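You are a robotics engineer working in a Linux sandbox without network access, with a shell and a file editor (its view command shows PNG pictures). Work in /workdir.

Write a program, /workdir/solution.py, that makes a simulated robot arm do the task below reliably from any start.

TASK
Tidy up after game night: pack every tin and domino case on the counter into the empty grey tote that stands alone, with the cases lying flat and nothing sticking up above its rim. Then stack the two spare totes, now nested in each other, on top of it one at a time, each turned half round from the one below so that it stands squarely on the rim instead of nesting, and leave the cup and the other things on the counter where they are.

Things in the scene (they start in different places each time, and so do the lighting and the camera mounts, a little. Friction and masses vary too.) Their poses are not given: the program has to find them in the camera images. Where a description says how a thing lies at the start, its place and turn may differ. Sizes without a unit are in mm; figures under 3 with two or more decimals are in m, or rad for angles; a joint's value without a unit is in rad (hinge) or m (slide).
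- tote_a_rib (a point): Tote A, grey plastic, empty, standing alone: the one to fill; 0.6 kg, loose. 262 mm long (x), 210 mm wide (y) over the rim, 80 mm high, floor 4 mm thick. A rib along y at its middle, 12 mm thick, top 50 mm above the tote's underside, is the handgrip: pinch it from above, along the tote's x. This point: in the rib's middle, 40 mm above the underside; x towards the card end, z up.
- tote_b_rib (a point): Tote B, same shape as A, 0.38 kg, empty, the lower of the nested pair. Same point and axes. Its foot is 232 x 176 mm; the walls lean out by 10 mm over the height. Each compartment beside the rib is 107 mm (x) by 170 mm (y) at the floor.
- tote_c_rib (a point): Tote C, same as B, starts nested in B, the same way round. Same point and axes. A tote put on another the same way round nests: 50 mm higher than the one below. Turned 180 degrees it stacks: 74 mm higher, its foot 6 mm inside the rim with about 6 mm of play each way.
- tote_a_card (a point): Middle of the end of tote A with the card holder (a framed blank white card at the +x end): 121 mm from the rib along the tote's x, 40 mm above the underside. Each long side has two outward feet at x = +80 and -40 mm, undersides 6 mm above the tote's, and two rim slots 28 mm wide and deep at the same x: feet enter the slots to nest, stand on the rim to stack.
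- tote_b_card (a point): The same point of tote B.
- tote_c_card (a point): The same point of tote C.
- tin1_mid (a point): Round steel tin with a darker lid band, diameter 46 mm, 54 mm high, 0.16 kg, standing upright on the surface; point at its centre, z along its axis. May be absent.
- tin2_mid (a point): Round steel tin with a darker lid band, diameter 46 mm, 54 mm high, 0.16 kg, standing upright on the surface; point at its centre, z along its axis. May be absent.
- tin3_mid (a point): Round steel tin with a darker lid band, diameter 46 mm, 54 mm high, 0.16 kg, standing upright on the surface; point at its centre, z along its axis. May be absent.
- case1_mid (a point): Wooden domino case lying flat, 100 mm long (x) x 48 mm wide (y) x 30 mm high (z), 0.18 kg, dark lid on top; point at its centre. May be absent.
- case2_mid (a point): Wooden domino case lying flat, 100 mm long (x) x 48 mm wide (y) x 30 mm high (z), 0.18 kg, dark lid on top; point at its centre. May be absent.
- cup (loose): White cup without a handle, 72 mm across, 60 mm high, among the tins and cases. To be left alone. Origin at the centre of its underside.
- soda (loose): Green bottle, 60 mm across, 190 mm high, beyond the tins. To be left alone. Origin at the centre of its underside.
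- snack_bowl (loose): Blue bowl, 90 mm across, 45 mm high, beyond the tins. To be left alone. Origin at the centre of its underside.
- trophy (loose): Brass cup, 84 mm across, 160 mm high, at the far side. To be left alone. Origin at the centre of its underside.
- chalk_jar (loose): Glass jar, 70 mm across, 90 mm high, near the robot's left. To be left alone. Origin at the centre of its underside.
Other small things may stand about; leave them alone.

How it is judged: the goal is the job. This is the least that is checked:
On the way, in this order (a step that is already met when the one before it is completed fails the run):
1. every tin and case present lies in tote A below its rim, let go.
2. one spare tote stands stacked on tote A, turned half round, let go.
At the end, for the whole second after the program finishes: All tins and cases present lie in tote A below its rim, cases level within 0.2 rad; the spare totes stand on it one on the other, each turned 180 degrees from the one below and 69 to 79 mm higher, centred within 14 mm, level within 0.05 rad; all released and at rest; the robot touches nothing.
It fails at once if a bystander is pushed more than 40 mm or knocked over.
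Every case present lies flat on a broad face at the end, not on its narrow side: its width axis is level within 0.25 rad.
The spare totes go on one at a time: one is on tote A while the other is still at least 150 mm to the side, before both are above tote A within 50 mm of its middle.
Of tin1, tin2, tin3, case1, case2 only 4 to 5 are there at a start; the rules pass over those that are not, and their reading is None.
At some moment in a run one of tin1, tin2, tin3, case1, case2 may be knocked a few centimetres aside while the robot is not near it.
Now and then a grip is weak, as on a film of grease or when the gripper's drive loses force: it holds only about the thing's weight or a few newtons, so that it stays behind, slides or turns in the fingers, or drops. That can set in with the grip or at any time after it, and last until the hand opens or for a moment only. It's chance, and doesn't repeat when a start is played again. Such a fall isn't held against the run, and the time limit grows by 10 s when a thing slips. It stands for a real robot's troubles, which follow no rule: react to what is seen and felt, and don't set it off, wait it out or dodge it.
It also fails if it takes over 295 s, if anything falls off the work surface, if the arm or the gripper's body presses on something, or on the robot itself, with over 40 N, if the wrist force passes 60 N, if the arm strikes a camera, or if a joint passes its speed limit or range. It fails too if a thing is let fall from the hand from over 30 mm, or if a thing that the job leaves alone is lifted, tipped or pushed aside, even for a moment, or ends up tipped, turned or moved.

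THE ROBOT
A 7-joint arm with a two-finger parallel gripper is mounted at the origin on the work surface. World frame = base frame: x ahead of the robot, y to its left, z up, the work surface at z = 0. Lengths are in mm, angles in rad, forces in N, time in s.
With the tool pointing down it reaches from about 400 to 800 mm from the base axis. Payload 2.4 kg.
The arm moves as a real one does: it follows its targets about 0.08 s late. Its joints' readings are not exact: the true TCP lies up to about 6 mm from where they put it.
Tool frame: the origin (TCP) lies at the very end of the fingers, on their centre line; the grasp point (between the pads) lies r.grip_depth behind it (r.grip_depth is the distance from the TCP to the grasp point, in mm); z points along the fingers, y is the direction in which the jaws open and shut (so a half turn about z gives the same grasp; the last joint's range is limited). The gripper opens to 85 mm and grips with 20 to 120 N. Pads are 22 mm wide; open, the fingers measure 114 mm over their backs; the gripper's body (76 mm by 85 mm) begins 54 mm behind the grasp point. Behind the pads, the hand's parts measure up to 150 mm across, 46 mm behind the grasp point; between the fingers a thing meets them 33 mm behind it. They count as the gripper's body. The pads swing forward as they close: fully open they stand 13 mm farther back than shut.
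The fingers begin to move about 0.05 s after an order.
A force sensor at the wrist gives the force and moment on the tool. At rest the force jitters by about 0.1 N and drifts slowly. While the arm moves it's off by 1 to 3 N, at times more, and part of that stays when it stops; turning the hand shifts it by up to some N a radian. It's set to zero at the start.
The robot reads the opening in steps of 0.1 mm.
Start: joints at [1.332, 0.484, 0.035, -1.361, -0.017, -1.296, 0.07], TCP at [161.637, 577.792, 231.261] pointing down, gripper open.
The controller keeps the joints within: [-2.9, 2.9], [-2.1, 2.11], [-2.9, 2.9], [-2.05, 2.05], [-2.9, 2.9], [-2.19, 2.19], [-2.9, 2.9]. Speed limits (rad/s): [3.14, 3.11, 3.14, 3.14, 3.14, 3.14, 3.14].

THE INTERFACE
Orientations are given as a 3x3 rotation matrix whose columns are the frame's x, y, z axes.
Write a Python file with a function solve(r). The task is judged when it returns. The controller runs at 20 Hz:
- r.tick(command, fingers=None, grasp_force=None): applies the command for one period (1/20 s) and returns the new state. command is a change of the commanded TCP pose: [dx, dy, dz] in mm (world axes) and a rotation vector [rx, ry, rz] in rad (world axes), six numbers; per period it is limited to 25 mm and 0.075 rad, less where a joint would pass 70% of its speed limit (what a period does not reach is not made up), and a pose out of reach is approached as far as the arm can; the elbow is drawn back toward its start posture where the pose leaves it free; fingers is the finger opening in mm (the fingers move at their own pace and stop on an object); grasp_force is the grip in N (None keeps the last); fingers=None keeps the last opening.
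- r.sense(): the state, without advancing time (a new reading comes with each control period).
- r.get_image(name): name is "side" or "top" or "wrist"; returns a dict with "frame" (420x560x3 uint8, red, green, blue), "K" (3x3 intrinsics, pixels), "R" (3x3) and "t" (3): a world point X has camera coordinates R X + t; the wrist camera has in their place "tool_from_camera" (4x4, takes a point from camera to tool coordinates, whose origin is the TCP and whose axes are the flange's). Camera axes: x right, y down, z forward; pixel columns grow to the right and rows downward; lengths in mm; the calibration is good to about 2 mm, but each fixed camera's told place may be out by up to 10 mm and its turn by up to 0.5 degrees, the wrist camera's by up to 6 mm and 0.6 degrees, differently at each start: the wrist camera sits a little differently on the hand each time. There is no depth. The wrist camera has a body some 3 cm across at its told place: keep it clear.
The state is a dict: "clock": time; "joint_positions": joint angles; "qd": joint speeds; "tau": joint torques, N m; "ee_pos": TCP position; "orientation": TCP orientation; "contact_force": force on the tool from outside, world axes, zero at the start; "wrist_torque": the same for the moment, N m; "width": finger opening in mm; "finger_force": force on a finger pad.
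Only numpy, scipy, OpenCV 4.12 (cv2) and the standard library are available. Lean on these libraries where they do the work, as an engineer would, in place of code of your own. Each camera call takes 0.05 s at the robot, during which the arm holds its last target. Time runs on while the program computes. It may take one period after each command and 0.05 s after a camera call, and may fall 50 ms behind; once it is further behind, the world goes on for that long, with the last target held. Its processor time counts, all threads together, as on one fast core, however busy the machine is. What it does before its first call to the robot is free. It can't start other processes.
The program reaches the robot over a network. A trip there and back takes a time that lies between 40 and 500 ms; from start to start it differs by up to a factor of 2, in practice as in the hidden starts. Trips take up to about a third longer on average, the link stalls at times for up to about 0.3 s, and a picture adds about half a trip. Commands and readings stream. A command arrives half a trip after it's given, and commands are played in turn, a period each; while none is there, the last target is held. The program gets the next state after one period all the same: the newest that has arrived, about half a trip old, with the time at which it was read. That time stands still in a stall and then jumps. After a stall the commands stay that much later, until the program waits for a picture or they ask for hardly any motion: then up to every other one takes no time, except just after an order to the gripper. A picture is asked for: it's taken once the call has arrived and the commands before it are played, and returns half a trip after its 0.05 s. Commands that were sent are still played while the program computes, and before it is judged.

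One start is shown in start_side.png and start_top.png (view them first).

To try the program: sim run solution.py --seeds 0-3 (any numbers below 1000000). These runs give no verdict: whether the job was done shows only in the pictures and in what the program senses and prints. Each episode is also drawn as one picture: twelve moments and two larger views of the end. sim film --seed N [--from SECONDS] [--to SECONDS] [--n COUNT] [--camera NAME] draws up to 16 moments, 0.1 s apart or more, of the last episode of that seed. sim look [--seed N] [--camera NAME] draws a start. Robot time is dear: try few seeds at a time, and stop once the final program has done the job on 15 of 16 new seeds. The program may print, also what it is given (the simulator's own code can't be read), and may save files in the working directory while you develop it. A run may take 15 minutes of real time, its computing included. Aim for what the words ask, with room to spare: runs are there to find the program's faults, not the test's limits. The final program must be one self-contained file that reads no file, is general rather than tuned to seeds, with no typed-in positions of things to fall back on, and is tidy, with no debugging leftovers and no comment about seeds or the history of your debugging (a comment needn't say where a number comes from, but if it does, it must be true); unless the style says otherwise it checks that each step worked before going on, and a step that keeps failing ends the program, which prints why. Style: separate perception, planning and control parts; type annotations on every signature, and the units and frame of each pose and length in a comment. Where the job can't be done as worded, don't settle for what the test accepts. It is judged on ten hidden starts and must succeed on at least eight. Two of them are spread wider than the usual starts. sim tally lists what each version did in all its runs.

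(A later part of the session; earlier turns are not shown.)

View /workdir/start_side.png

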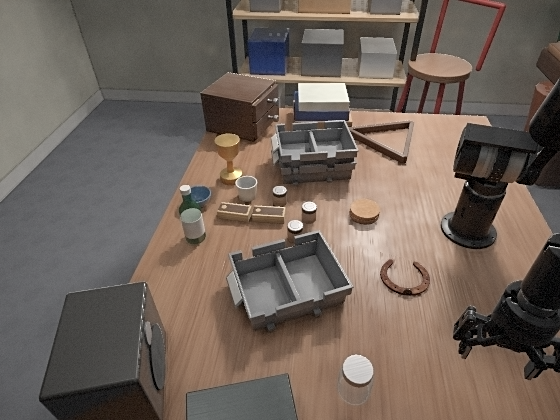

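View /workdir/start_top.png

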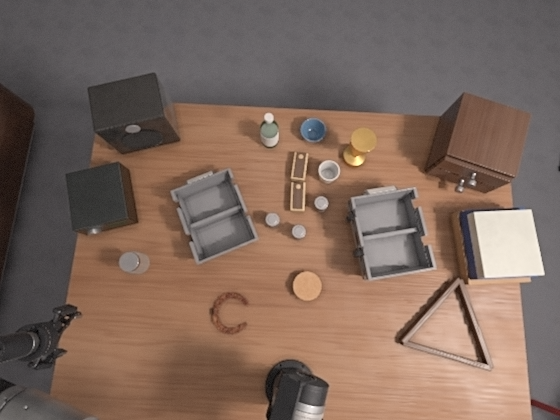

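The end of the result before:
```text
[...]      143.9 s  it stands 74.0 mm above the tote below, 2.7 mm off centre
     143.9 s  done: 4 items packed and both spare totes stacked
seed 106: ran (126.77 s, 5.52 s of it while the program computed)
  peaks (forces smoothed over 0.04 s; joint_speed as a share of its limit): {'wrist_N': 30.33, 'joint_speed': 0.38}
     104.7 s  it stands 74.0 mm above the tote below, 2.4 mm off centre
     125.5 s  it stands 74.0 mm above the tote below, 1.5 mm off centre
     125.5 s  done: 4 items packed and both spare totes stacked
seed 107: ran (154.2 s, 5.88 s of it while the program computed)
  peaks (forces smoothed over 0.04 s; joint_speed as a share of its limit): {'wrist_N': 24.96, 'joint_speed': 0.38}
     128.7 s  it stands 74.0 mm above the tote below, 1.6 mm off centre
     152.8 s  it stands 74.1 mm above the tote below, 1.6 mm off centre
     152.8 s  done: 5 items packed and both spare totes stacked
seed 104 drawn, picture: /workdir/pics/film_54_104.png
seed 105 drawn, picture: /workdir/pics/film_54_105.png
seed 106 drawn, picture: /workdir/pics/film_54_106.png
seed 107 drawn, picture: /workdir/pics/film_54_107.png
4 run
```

```bash
cd /workdir; cat > ver.py <<'E'
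import sys,subprocess,glob,cv2,numpy as np,os
rows=[]
for s in range(int(sys.argv[1]),int(sys.argv[2])+1):
    a=cv2.imread(subprocess.check_output(f'sim look --seed {s} --camera top',shell=True).decode().split()[-1])
    b=cv2.resize(cv2.imread(max(glob.glob(f'pics/film_*_{s}.png'),key=os.path.getmtime))[675:,600:],(560,420),interpolation=cv2.INTER_AREA)
    f=lambda x:(lambda g:g-cv2.GaussianBlur(g,(0,0),3))(cv2.GaussianBlur(x.astype('f4'),(0,0),.8))
    d=np.clip(128+3*(f(a)-f(b)),0,255).astype('u1')
    r=np.hstack([x[95:305,110:460] for x in(a,b,d)]);cv2.putText(r,str(s),(3,15),0,.5,(0,255,0),2);rows.append(r)
cv2.imwrite('m.png',np.vstack([np.hstack(rows[i:i+2]) for i in range(0,len(rows),2)]))
E
python3 ver.py 100 107
```

View /workdir/m.png

View /workdir/pics/film_50_103.png

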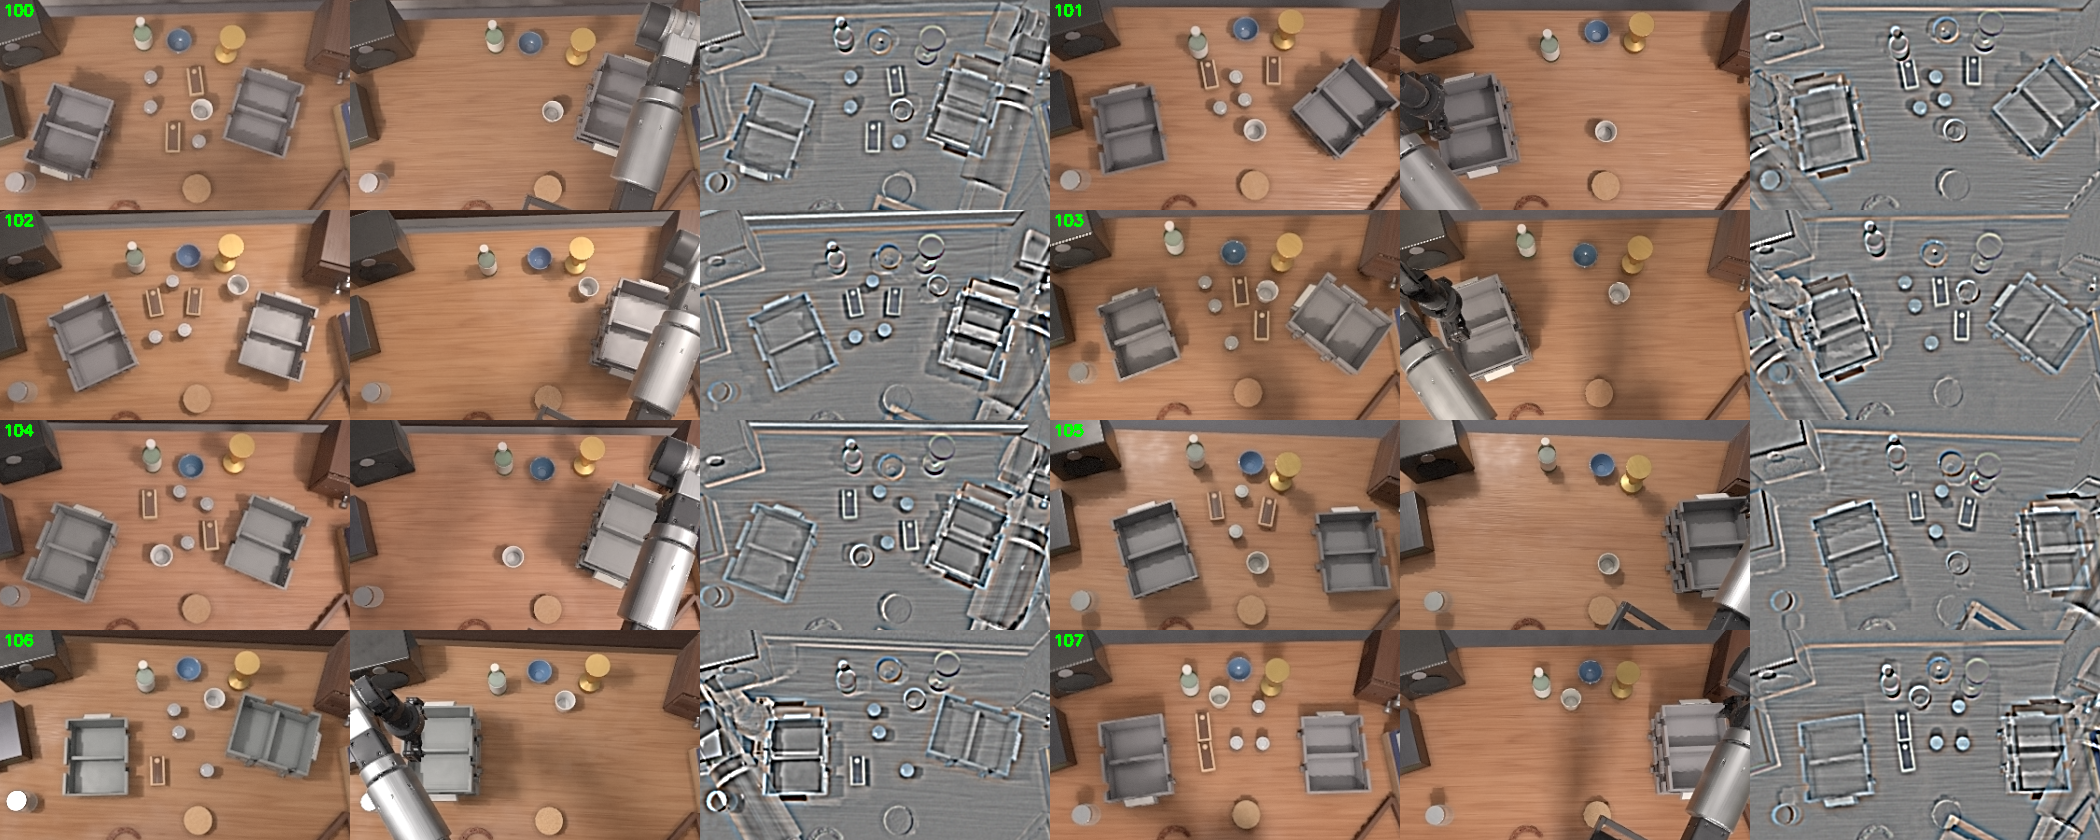

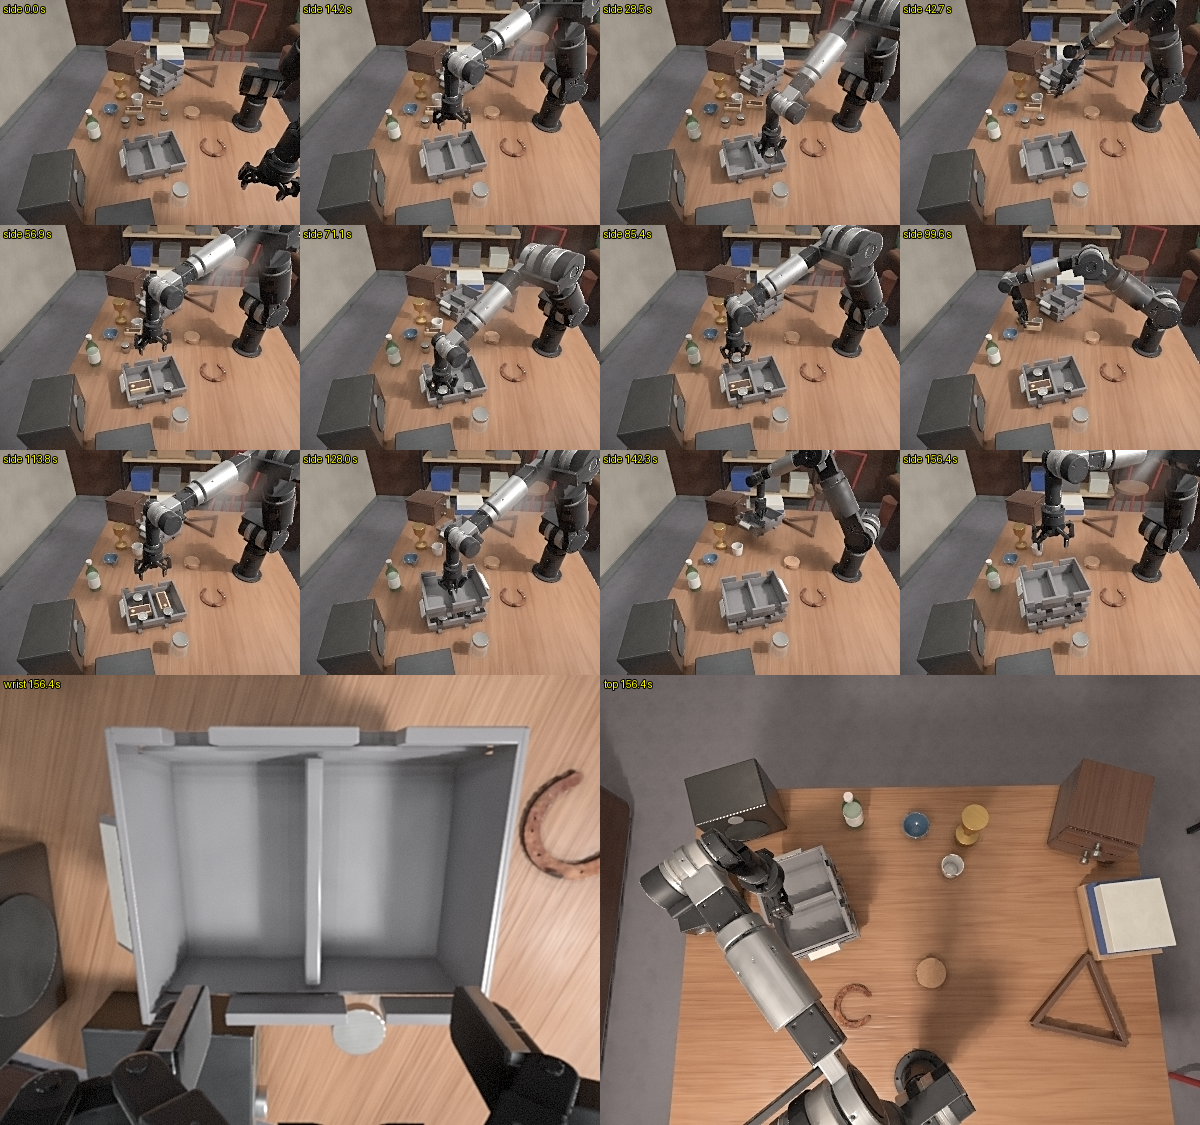

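```bash
cd /workdir; for s in 108-111 112-115; do sim run solution.py --seeds $s | tee f_$s.log | grep -v -E "moving a|stacking the|printed|drawn"; done
python3 - <<'E'
s=open('ver.py').read()
s=s.replace("    f=lambda","    b=cv2.warpAffine(b,np.float32([[1,0,-1.5],[0,1,-1.55]]),(560,420),flags=cv2.INTER_CUBIC)\n    f=lambda").replace("(a,b,d)","(b,d)").replace("rows[i:i+2]) for i in range(0,len(rows),2)","rows[i:i+3]) for i in range(0,len(rows),3)").replace("cv2.imwrite","while len(rows)%3:rows.append(rows[0]*0)\ncv2.imwrite")
open('ver.py','w').write(s)
E
python3 ver.py 100 115
```

View /workdir/m.png

```text
seed 108: ran (188.0 s, 10.71 s of it while the program computed)
  peaks (forces smoothed over 0.04 s; joint_speed as a share of its limit): {'wrist_N': 23.87, 'joint_speed': 0.38}
      90.7 s  the fingers met something
     102.3 s  the fingers met something
     114.5 s  the fingers met something
     164.2 s  it stands 73.5 mm above the tote below, 2.1 mm off centre
     186.6 s  it stands 74.6 mm above the tote below, 2.1 mm off centre
     186.6 s  done: 5 items packed and both spare totes stacked
seed 109: ran (160.96 s, 6.67 s of it while the program computed)
  peaks (forces smoothed over 0.04 s; joint_speed as a share of its limit): {'wrist_N': 20.23, 'joint_speed': 0.38}
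      77.0 s  the grip is weakening: putting the tin back
     139.1 s  it stands 73.9 mm above the tote below, 1.3 mm off centre
     159.6 s  it stands 73.9 mm above the tote below, 0.6 mm off centre
     159.6 s  done: 5 items packed and both spare totes stacked
seed 110: ran (146.46 s, 6.61 s of it while the program computed)
  peaks (forces smoothed over 0.04 s; joint_speed as a share of its limit): {'wrist_N': 25.08, 'joint_speed': 0.37}
     124.6 s  it stands 73.7 mm above the tote below, 0.4 mm off centre
     145.1 s  it stands 74.6 mm above the tote below, 2.3 mm off centre
     145.1 s  done: 5 items packed and both spare totes stacked
seed 111: ran (142.49 s, 6.01 s of it while the program computed)
  peaks (forces smoothed over 0.04 s; joint_speed as a share of its limit): {'wrist_N': 18.49, 'joint_speed': 0.37}
     119.5 s  it stands 73.9 mm above the tote below, 1.5 mm off centre
     141.1 s  it stands 74.1 mm above the tote below, 1.1 mm off centre
     141.1 s  done: 5 items packed and both spare totes stacked
4 run
seed 112: ran (165.09 s, 8.46 s of it while the program computed)
  peaks (forces smoothed over 0.04 s; joint_speed as a share of its limit): {'wrist_N': 29.62, 'joint_speed': 0.4}
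      42.2 s  the grip missed or is weak
     142.4 s  it stands 74.3 mm above the tote below, 2.4 mm off centre
     163.8 s  it stands 73.2 mm above the tote below, 2.1 mm off centre
     163.8 s  done: 5 items packed and both spare totes stacked
seed 113: ran (134.37 s, 5.9 s of it while the program computed)
  peaks (forces smoothed over 0.04 s; joint_speed as a share of its limit): {'wrist_N': 28.72, 'joint_speed': 0.37}
     107.7 s  it stands 73.3 mm above the tote below, 1.8 mm off centre
     133.0 s  it stands 74.2 mm above the tote below, 1.1 mm off centre
     133.0 s  done: 4 items packed and both spare totes stacked
seed 114: ran (140.79 s, 5.84 s of it while the program computed)
  peaks (forces smoothed over 0.04 s; joint_speed as a share of its limit): {'wrist_N': 27.35, 'joint_speed': 0.37}
      75.3 s  the grip is weakening: putting the tin back
     118.6 s  it stands 73.6 mm above the tote below, 3.5 mm off centre
     139.4 s  it stands 74.4 mm above the tote below, 1.9 mm off centre
     139.4 s  done: 4 items packed and both spare totes stacked
seed 115: ran (149.92 s, 6.51 s of it while the program computed)
  peaks (forces smoothed over 0.04 s; joint_speed as a share of its limit): {'wrist_N': 19.1, 'joint_speed': 0.37}
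     128.3 s  it stands 74.1 mm above the tote below, 3.7 mm off centre
     148.5 s  it stands 74.1 mm above the tote below, 1.3 mm off centre
     148.5 s  done: 5 items packed and both spare totes stacked
4 run
```

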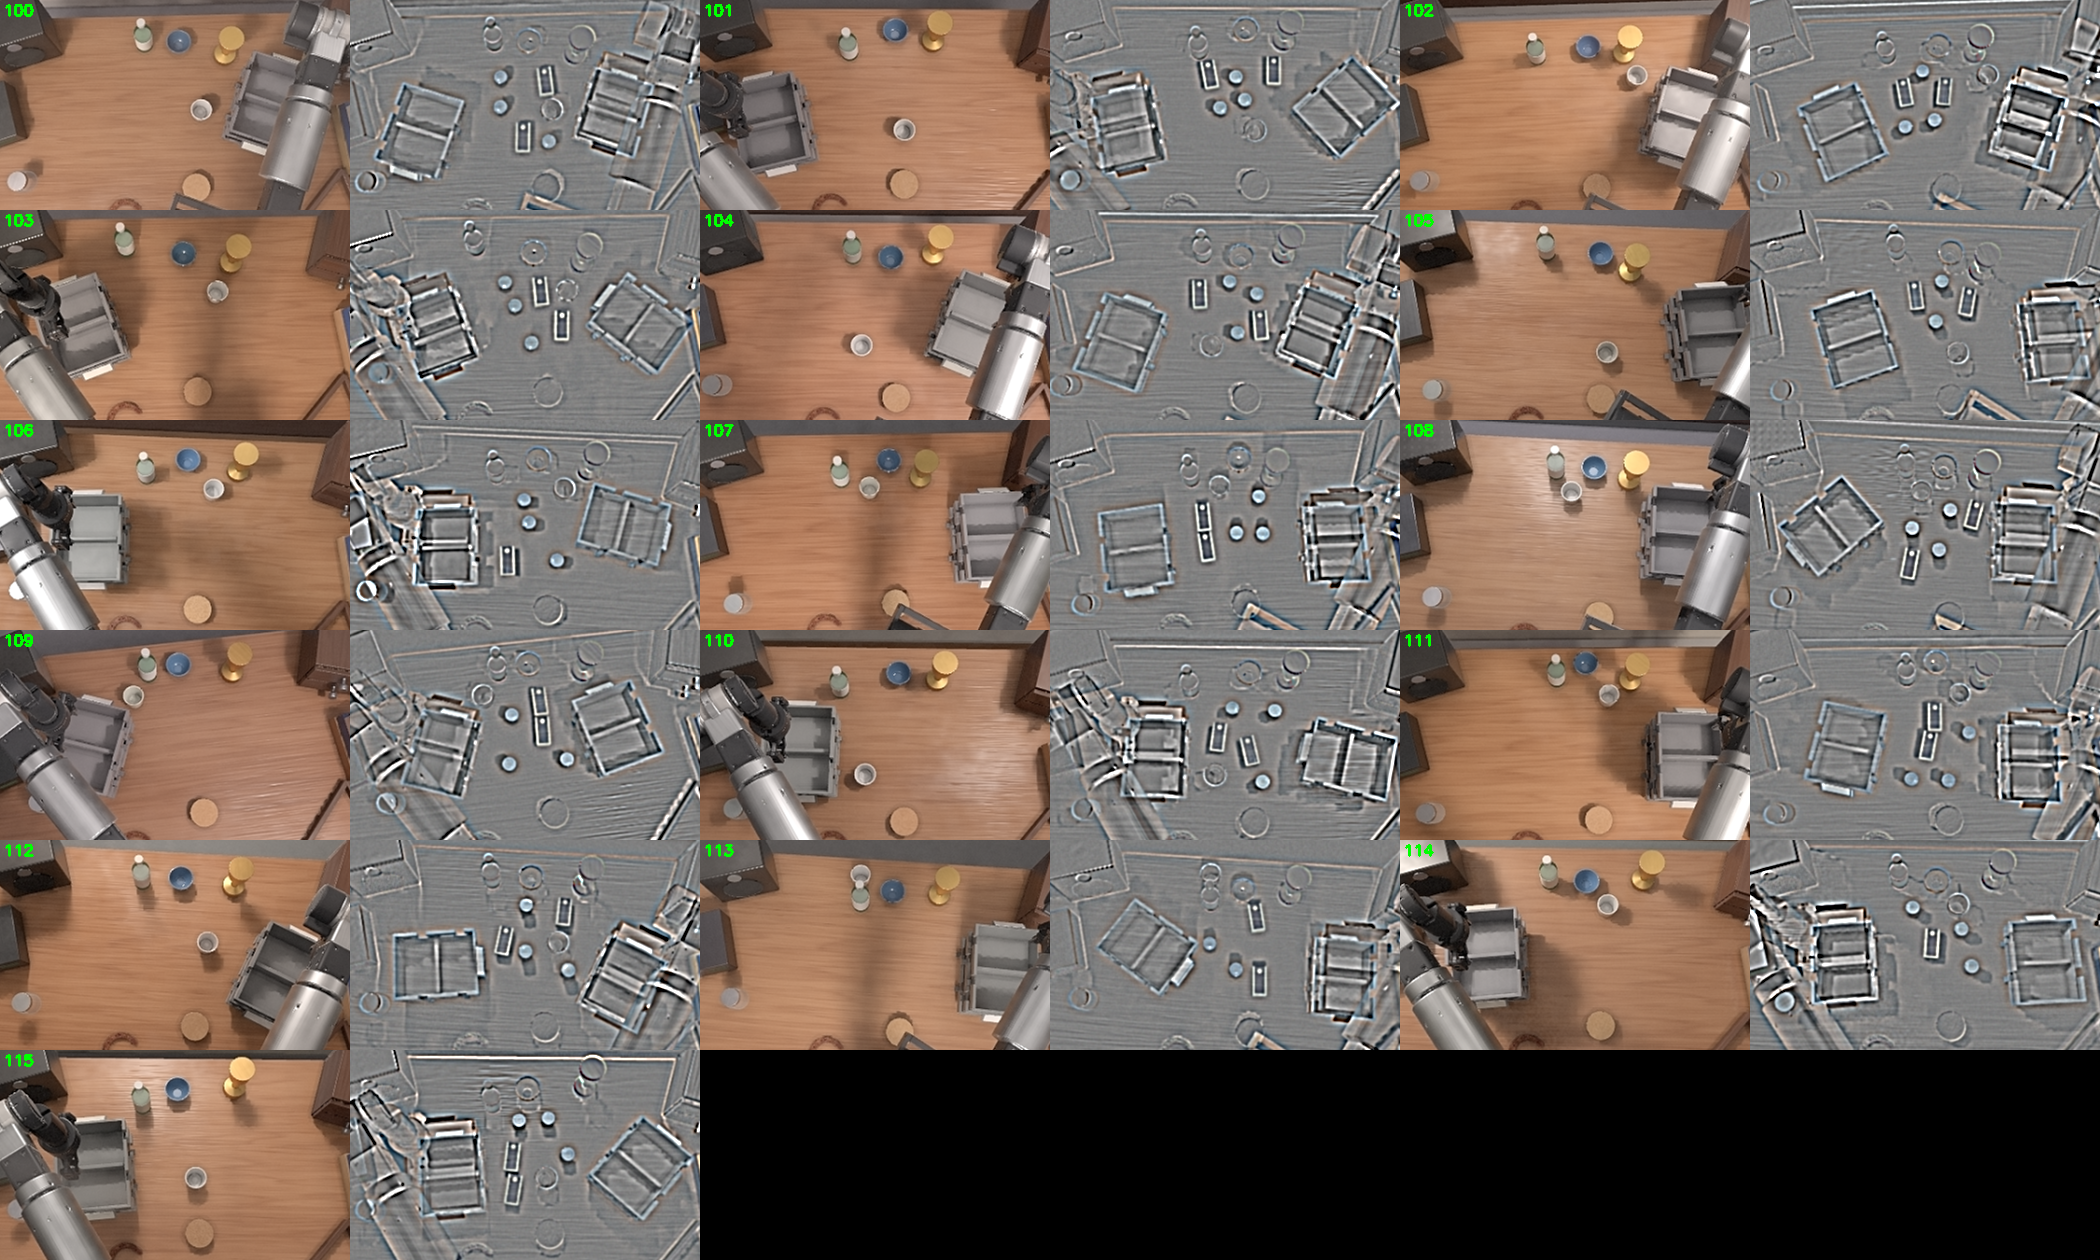

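```bash
cd /workdir; sed -n 1,18p f_108-111.log; cp $(sim film --seed 108 --from 83 --to 130 --n 16 --camera wrist | grep -o '/workdir.*png') m.png; md5sum solution.py; sim tally | tail -4
```

View /workdir/m.png

```text
seed 108: ran (188.0 s, 10.71 s of it while the program computed)
  peaks (forces smoothed over 0.04 s; joint_speed as a share of its limit): {'wrist_N': 23.87, 'joint_speed': 0.38}
  printed:
      13.8 s  0 in the tote, 5 out: moving a case
      31.9 s  1 in the tote, 4 out: moving a tin
      47.2 s  2 in the tote, 3 out: moving a tin
      64.6 s  3 in the tote, 2 out: moving a tin
      81.4 s  4 in the tote, 1 out: moving a case
      90.7 s  the fingers met something
     102.3 s  the fingers met something
     114.5 s  the fingers met something
     122.6 s  4 in the tote, 1 out: moving a case
     144.3 s  stacking the first spare tote
     164.2 s  it stands 73.5 mm above the tote below, 2.1 mm off centre
     164.2 s  stacking the second spare tote
     186.6 s  it stands 74.6 mm above the tote below, 2.1 mm off centre
     186.6 s  done: 5 items packed and both spare totes stacked
seed 109: ran (160.96 s, 6.67 s of it while the program computed)
7030face779cdb1a81d0d749d250bab0  solution.py
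version 15, dev_stage3.py: 2 runs, on seeds 1,3; peak wrist force 17 N, highest fall 20 mm, largest shift of a thing to be left alone 0 mm
version 16, dev_stage2.py: 2 runs, on seeds 1,10; peak wrist force 22 N, highest fall 25 mm, largest shift of a thing to be left alone 0 mm
version 17, dev_x.py: 2 runs, on seeds 20-21; peak wrist force 23 N, highest fall 0 mm, largest shift of a thing to be left alone 0 mm
version 18, solution.py as it stands: 16 runs, on seeds 100-115; peak wrist force 33 N, highest fall 0 mm, largest shift of a thing to be left alone 3 mm
```

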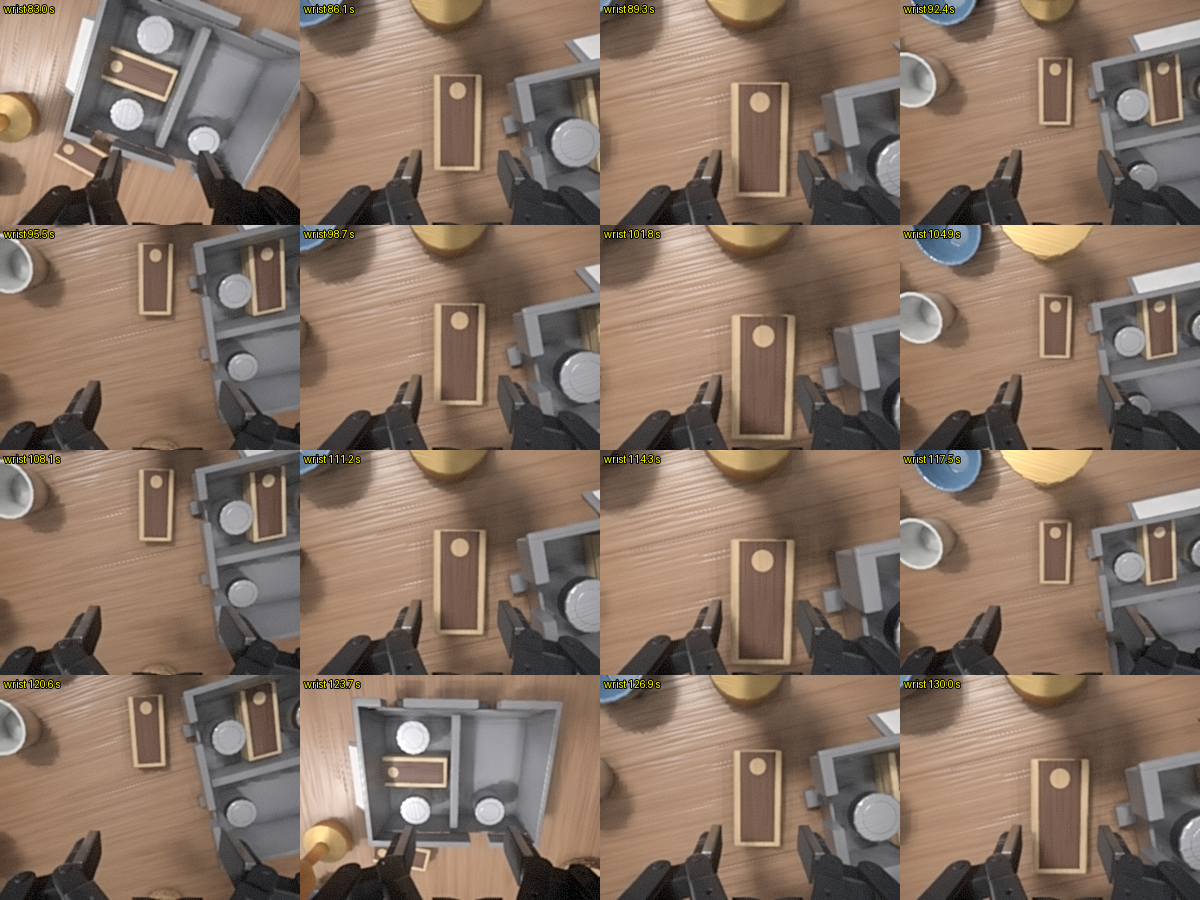

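```bash
cd /workdir; sim tally | cut -c1-220; cat > ver2.py <<'E'
import sys,subprocess,glob,cv2,numpy as np,os
rows=[]
for s in map(int,sys.argv[1:]):
    p=f'd/look{s}.png'
    if not os.path.exists(p):os.system('cp %s %s'%(subprocess.check_output(f'sim look --seed {s} --camera top',shell=True).decode().split()[-1],p))
    a=cv2.imread(p);b=cv2.resize(cv2.imread(max(glob.glob(f'pics/film_*_{s}.png'),key=os.path.getmtime))[675:,600:],(560,420),interpolation=cv2.INTER_CUBIC)
    f=lambda x:(lambda g:g-cv2.GaussianBlur(g,(0,0),4))(cv2.GaussianBlur(x.astype('f4').mean(2),(0,0),1.2))
    A,B=[np.clip(128+3*f(x),0,255).astype('u1') for x in(a,b)]
    P=cv2.goodFeaturesToTrack(A,900,.004,4);Q,st,er=cv2.calcOpticalFlowPyrLK(A,B,P,None,winSize=(15,15),maxLevel=1)
    ok=(st[:,0]>0)&(er[:,0]<12);H,_=cv2.findHomography(P[ok],Q[ok],cv2.RANSAC,.4)
    B=cv2.warpPerspective(f(b),H,(560,420),flags=cv2.INTER_CUBIC|cv2.WARP_INVERSE_MAP)
    r=cv2.resize(np.clip(128+7*(f(a)-B),0,255).astype('u1')[100:300,110:400],None,fx=1.7,fy=1.7);cv2.putText(r,str(s),(3,18),0,.7,255,2);rows.append(r)
while len(rows)%4:rows.append(rows[0]*0)
cv2.imwrite('m.png',np.vstack([np.hstack(rows[i:i+4]) for i in range(0,len(rows),4)]))
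E
python3 ver2.py $(seq 100 115)
```

View /workdir/m.png

```text
versions 1-6: 17 runs
version 7, dev.py: 1 runs, on seeds 10; peak wrist force 5 N, highest fall 37 mm, largest shift of a thing to be left alone 0 mm
version 8, dev.py: 4 runs, on seeds 4-7; peak wrist force 2 N, highest fall 0 mm, largest shift of a thing to be left alone 0 mm
version 9, dev.py: 4 runs, on seeds 4-7; peak wrist force 26 N, highest fall 2 mm, largest shift of a thing to be left alone 0 mm
version 10, dev_inj_i.py: 2 runs, on seeds 11-12; peak wrist force 23 N, highest fall 86 mm, largest shift of a thing to be left alone 7 mm
version 11, dev_inj_t.py: 2 runs, on seeds 8-9; peak wrist force 39 N, highest fall 160 mm, largest shift of a thing to be left alone 0 mm
version 12, dev_x.py: 4 runs, on seeds 5,11,13-14; peak wrist force 6 N, highest fall 0 mm, largest shift of a thing to be left alone 0 mm
version 13, dev_x.py: 4 runs, on seeds 5,11,13-14; peak wrist force 28 N, highest fall 0 mm, largest shift of a thing to be left alone 0 mm
version 14, dev_stage2.py: 2 runs, on seeds 6,10; peak wrist force 47 N, highest fall 20 mm, largest shift of a thing to be left alone 0 mm
version 15, dev_stage3.py: 2 runs, on seeds 1,3; peak wrist force 17 N, highest fall 20 mm, largest shift of a thing to be left alone 0 mm
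version 16, dev_stage2.py: 2 runs, on seeds 1,10; peak wrist force 22 N, highest fall 25 mm, largest shift of a thing to be left alone 0 mm
version 17, dev_x.py: 2 runs, on seeds 20-21; peak wrist force 23 N, highest fall 0 mm, largest shift of a thing to be left alone 0 mm
version 18, solution.py as it stands: 16 runs, on seeds 100-115; peak wrist force 33 N, highest fall 0 mm, largest shift of a thing to be left alone 3 mm
```

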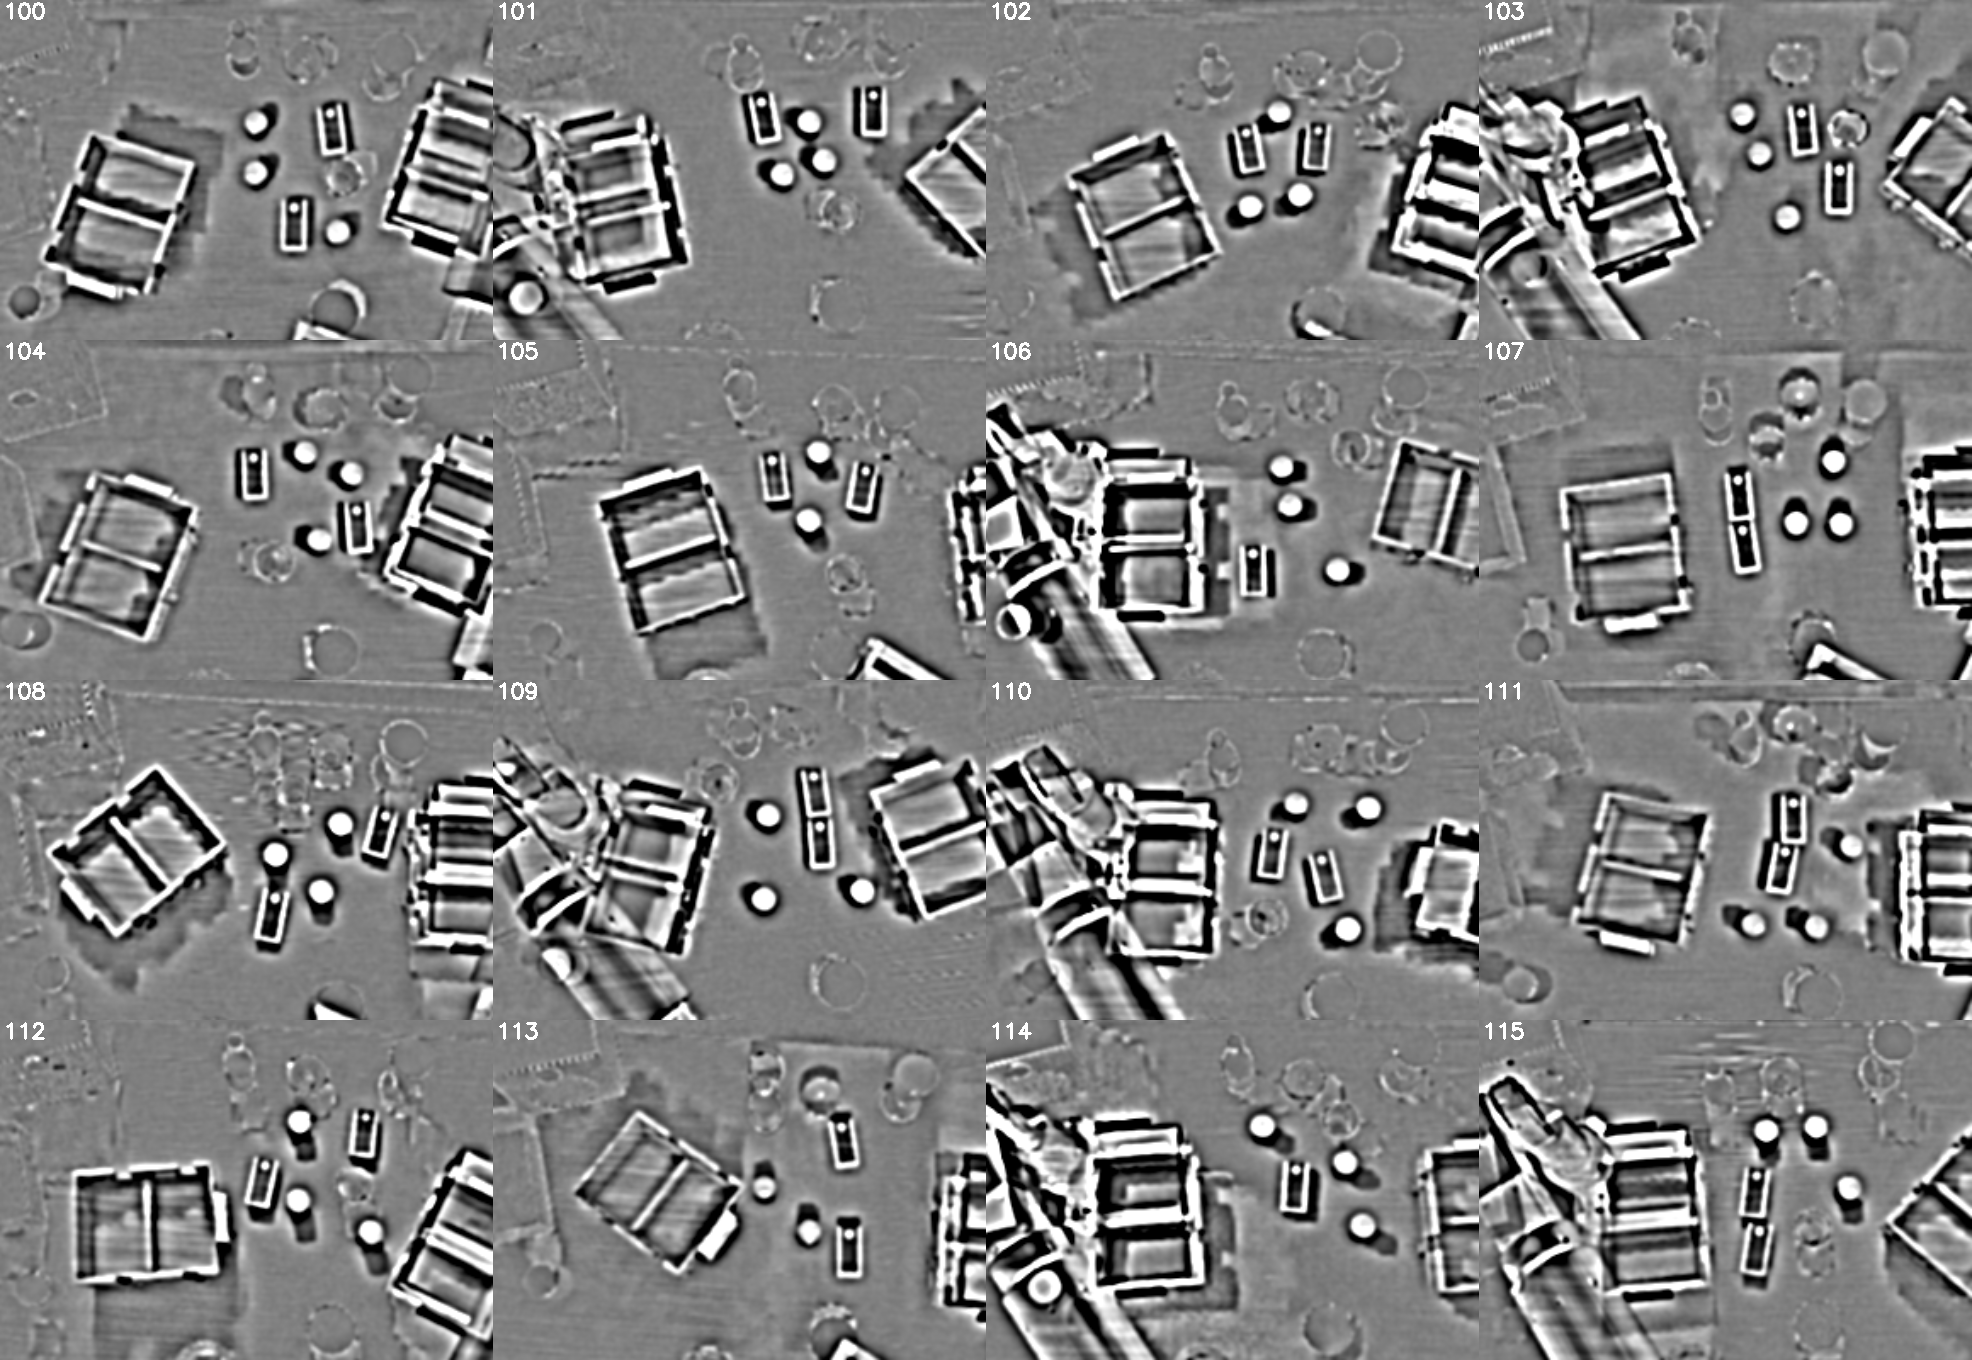

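```bash
cd /workdir; md5sum solution.py; grep -ciE 'debug|seed' solution.py; grep -nE '\bopen\(|pickle|imwrite|imread' solution.py; python3 -m py_compile solution.py && echo compiles; wc -l solution.py; sim tally | tail -8
```

```text
7030face779cdb1a81d0d749d250bab0  solution.py
0
compiles
1638 solution.py
version 11, dev_inj_t.py: 2 runs, on seeds 8-9; peak wrist force 39 N, highest fall 160 mm, largest shift of a thing to be left alone 0 mm
version 12, dev_x.py: 4 runs, on seeds 5,11,13-14; peak wrist force 6 N, highest fall 0 mm, largest shift of a thing to be left alone 0 mm
version 13, dev_x.py: 4 runs, on seeds 5,11,13-14; peak wrist force 28 N, highest fall 0 mm, largest shift of a thing to be left alone 0 mm
version 14, dev_stage2.py: 2 runs, on seeds 6,10; peak wrist force 47 N, highest fall 20 mm, largest shift of a thing to be left alone 0 mm
version 15, dev_stage3.py: 2 runs, on seeds 1,3; peak wrist force 17 N, highest fall 20 mm, largest shift of a thing to be left alone 0 mm
version 16, dev_stage2.py: 2 runs, on seeds 1,10; peak wrist force 22 N, highest fall 25 mm, largest shift of a thing to be left alone 0 mm
version 17, dev_x.py: 2 runs, on seeds 20-21; peak wrist force 23 N, highest fall 0 mm, largest shift of a thing to be left alone 0 mm
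version 18, solution.py as it stands: 16 runs, on seeds 100-115; peak wrist force 33 N, highest fall 0 mm, largest shift of a thing to be left alone 3 mm
```

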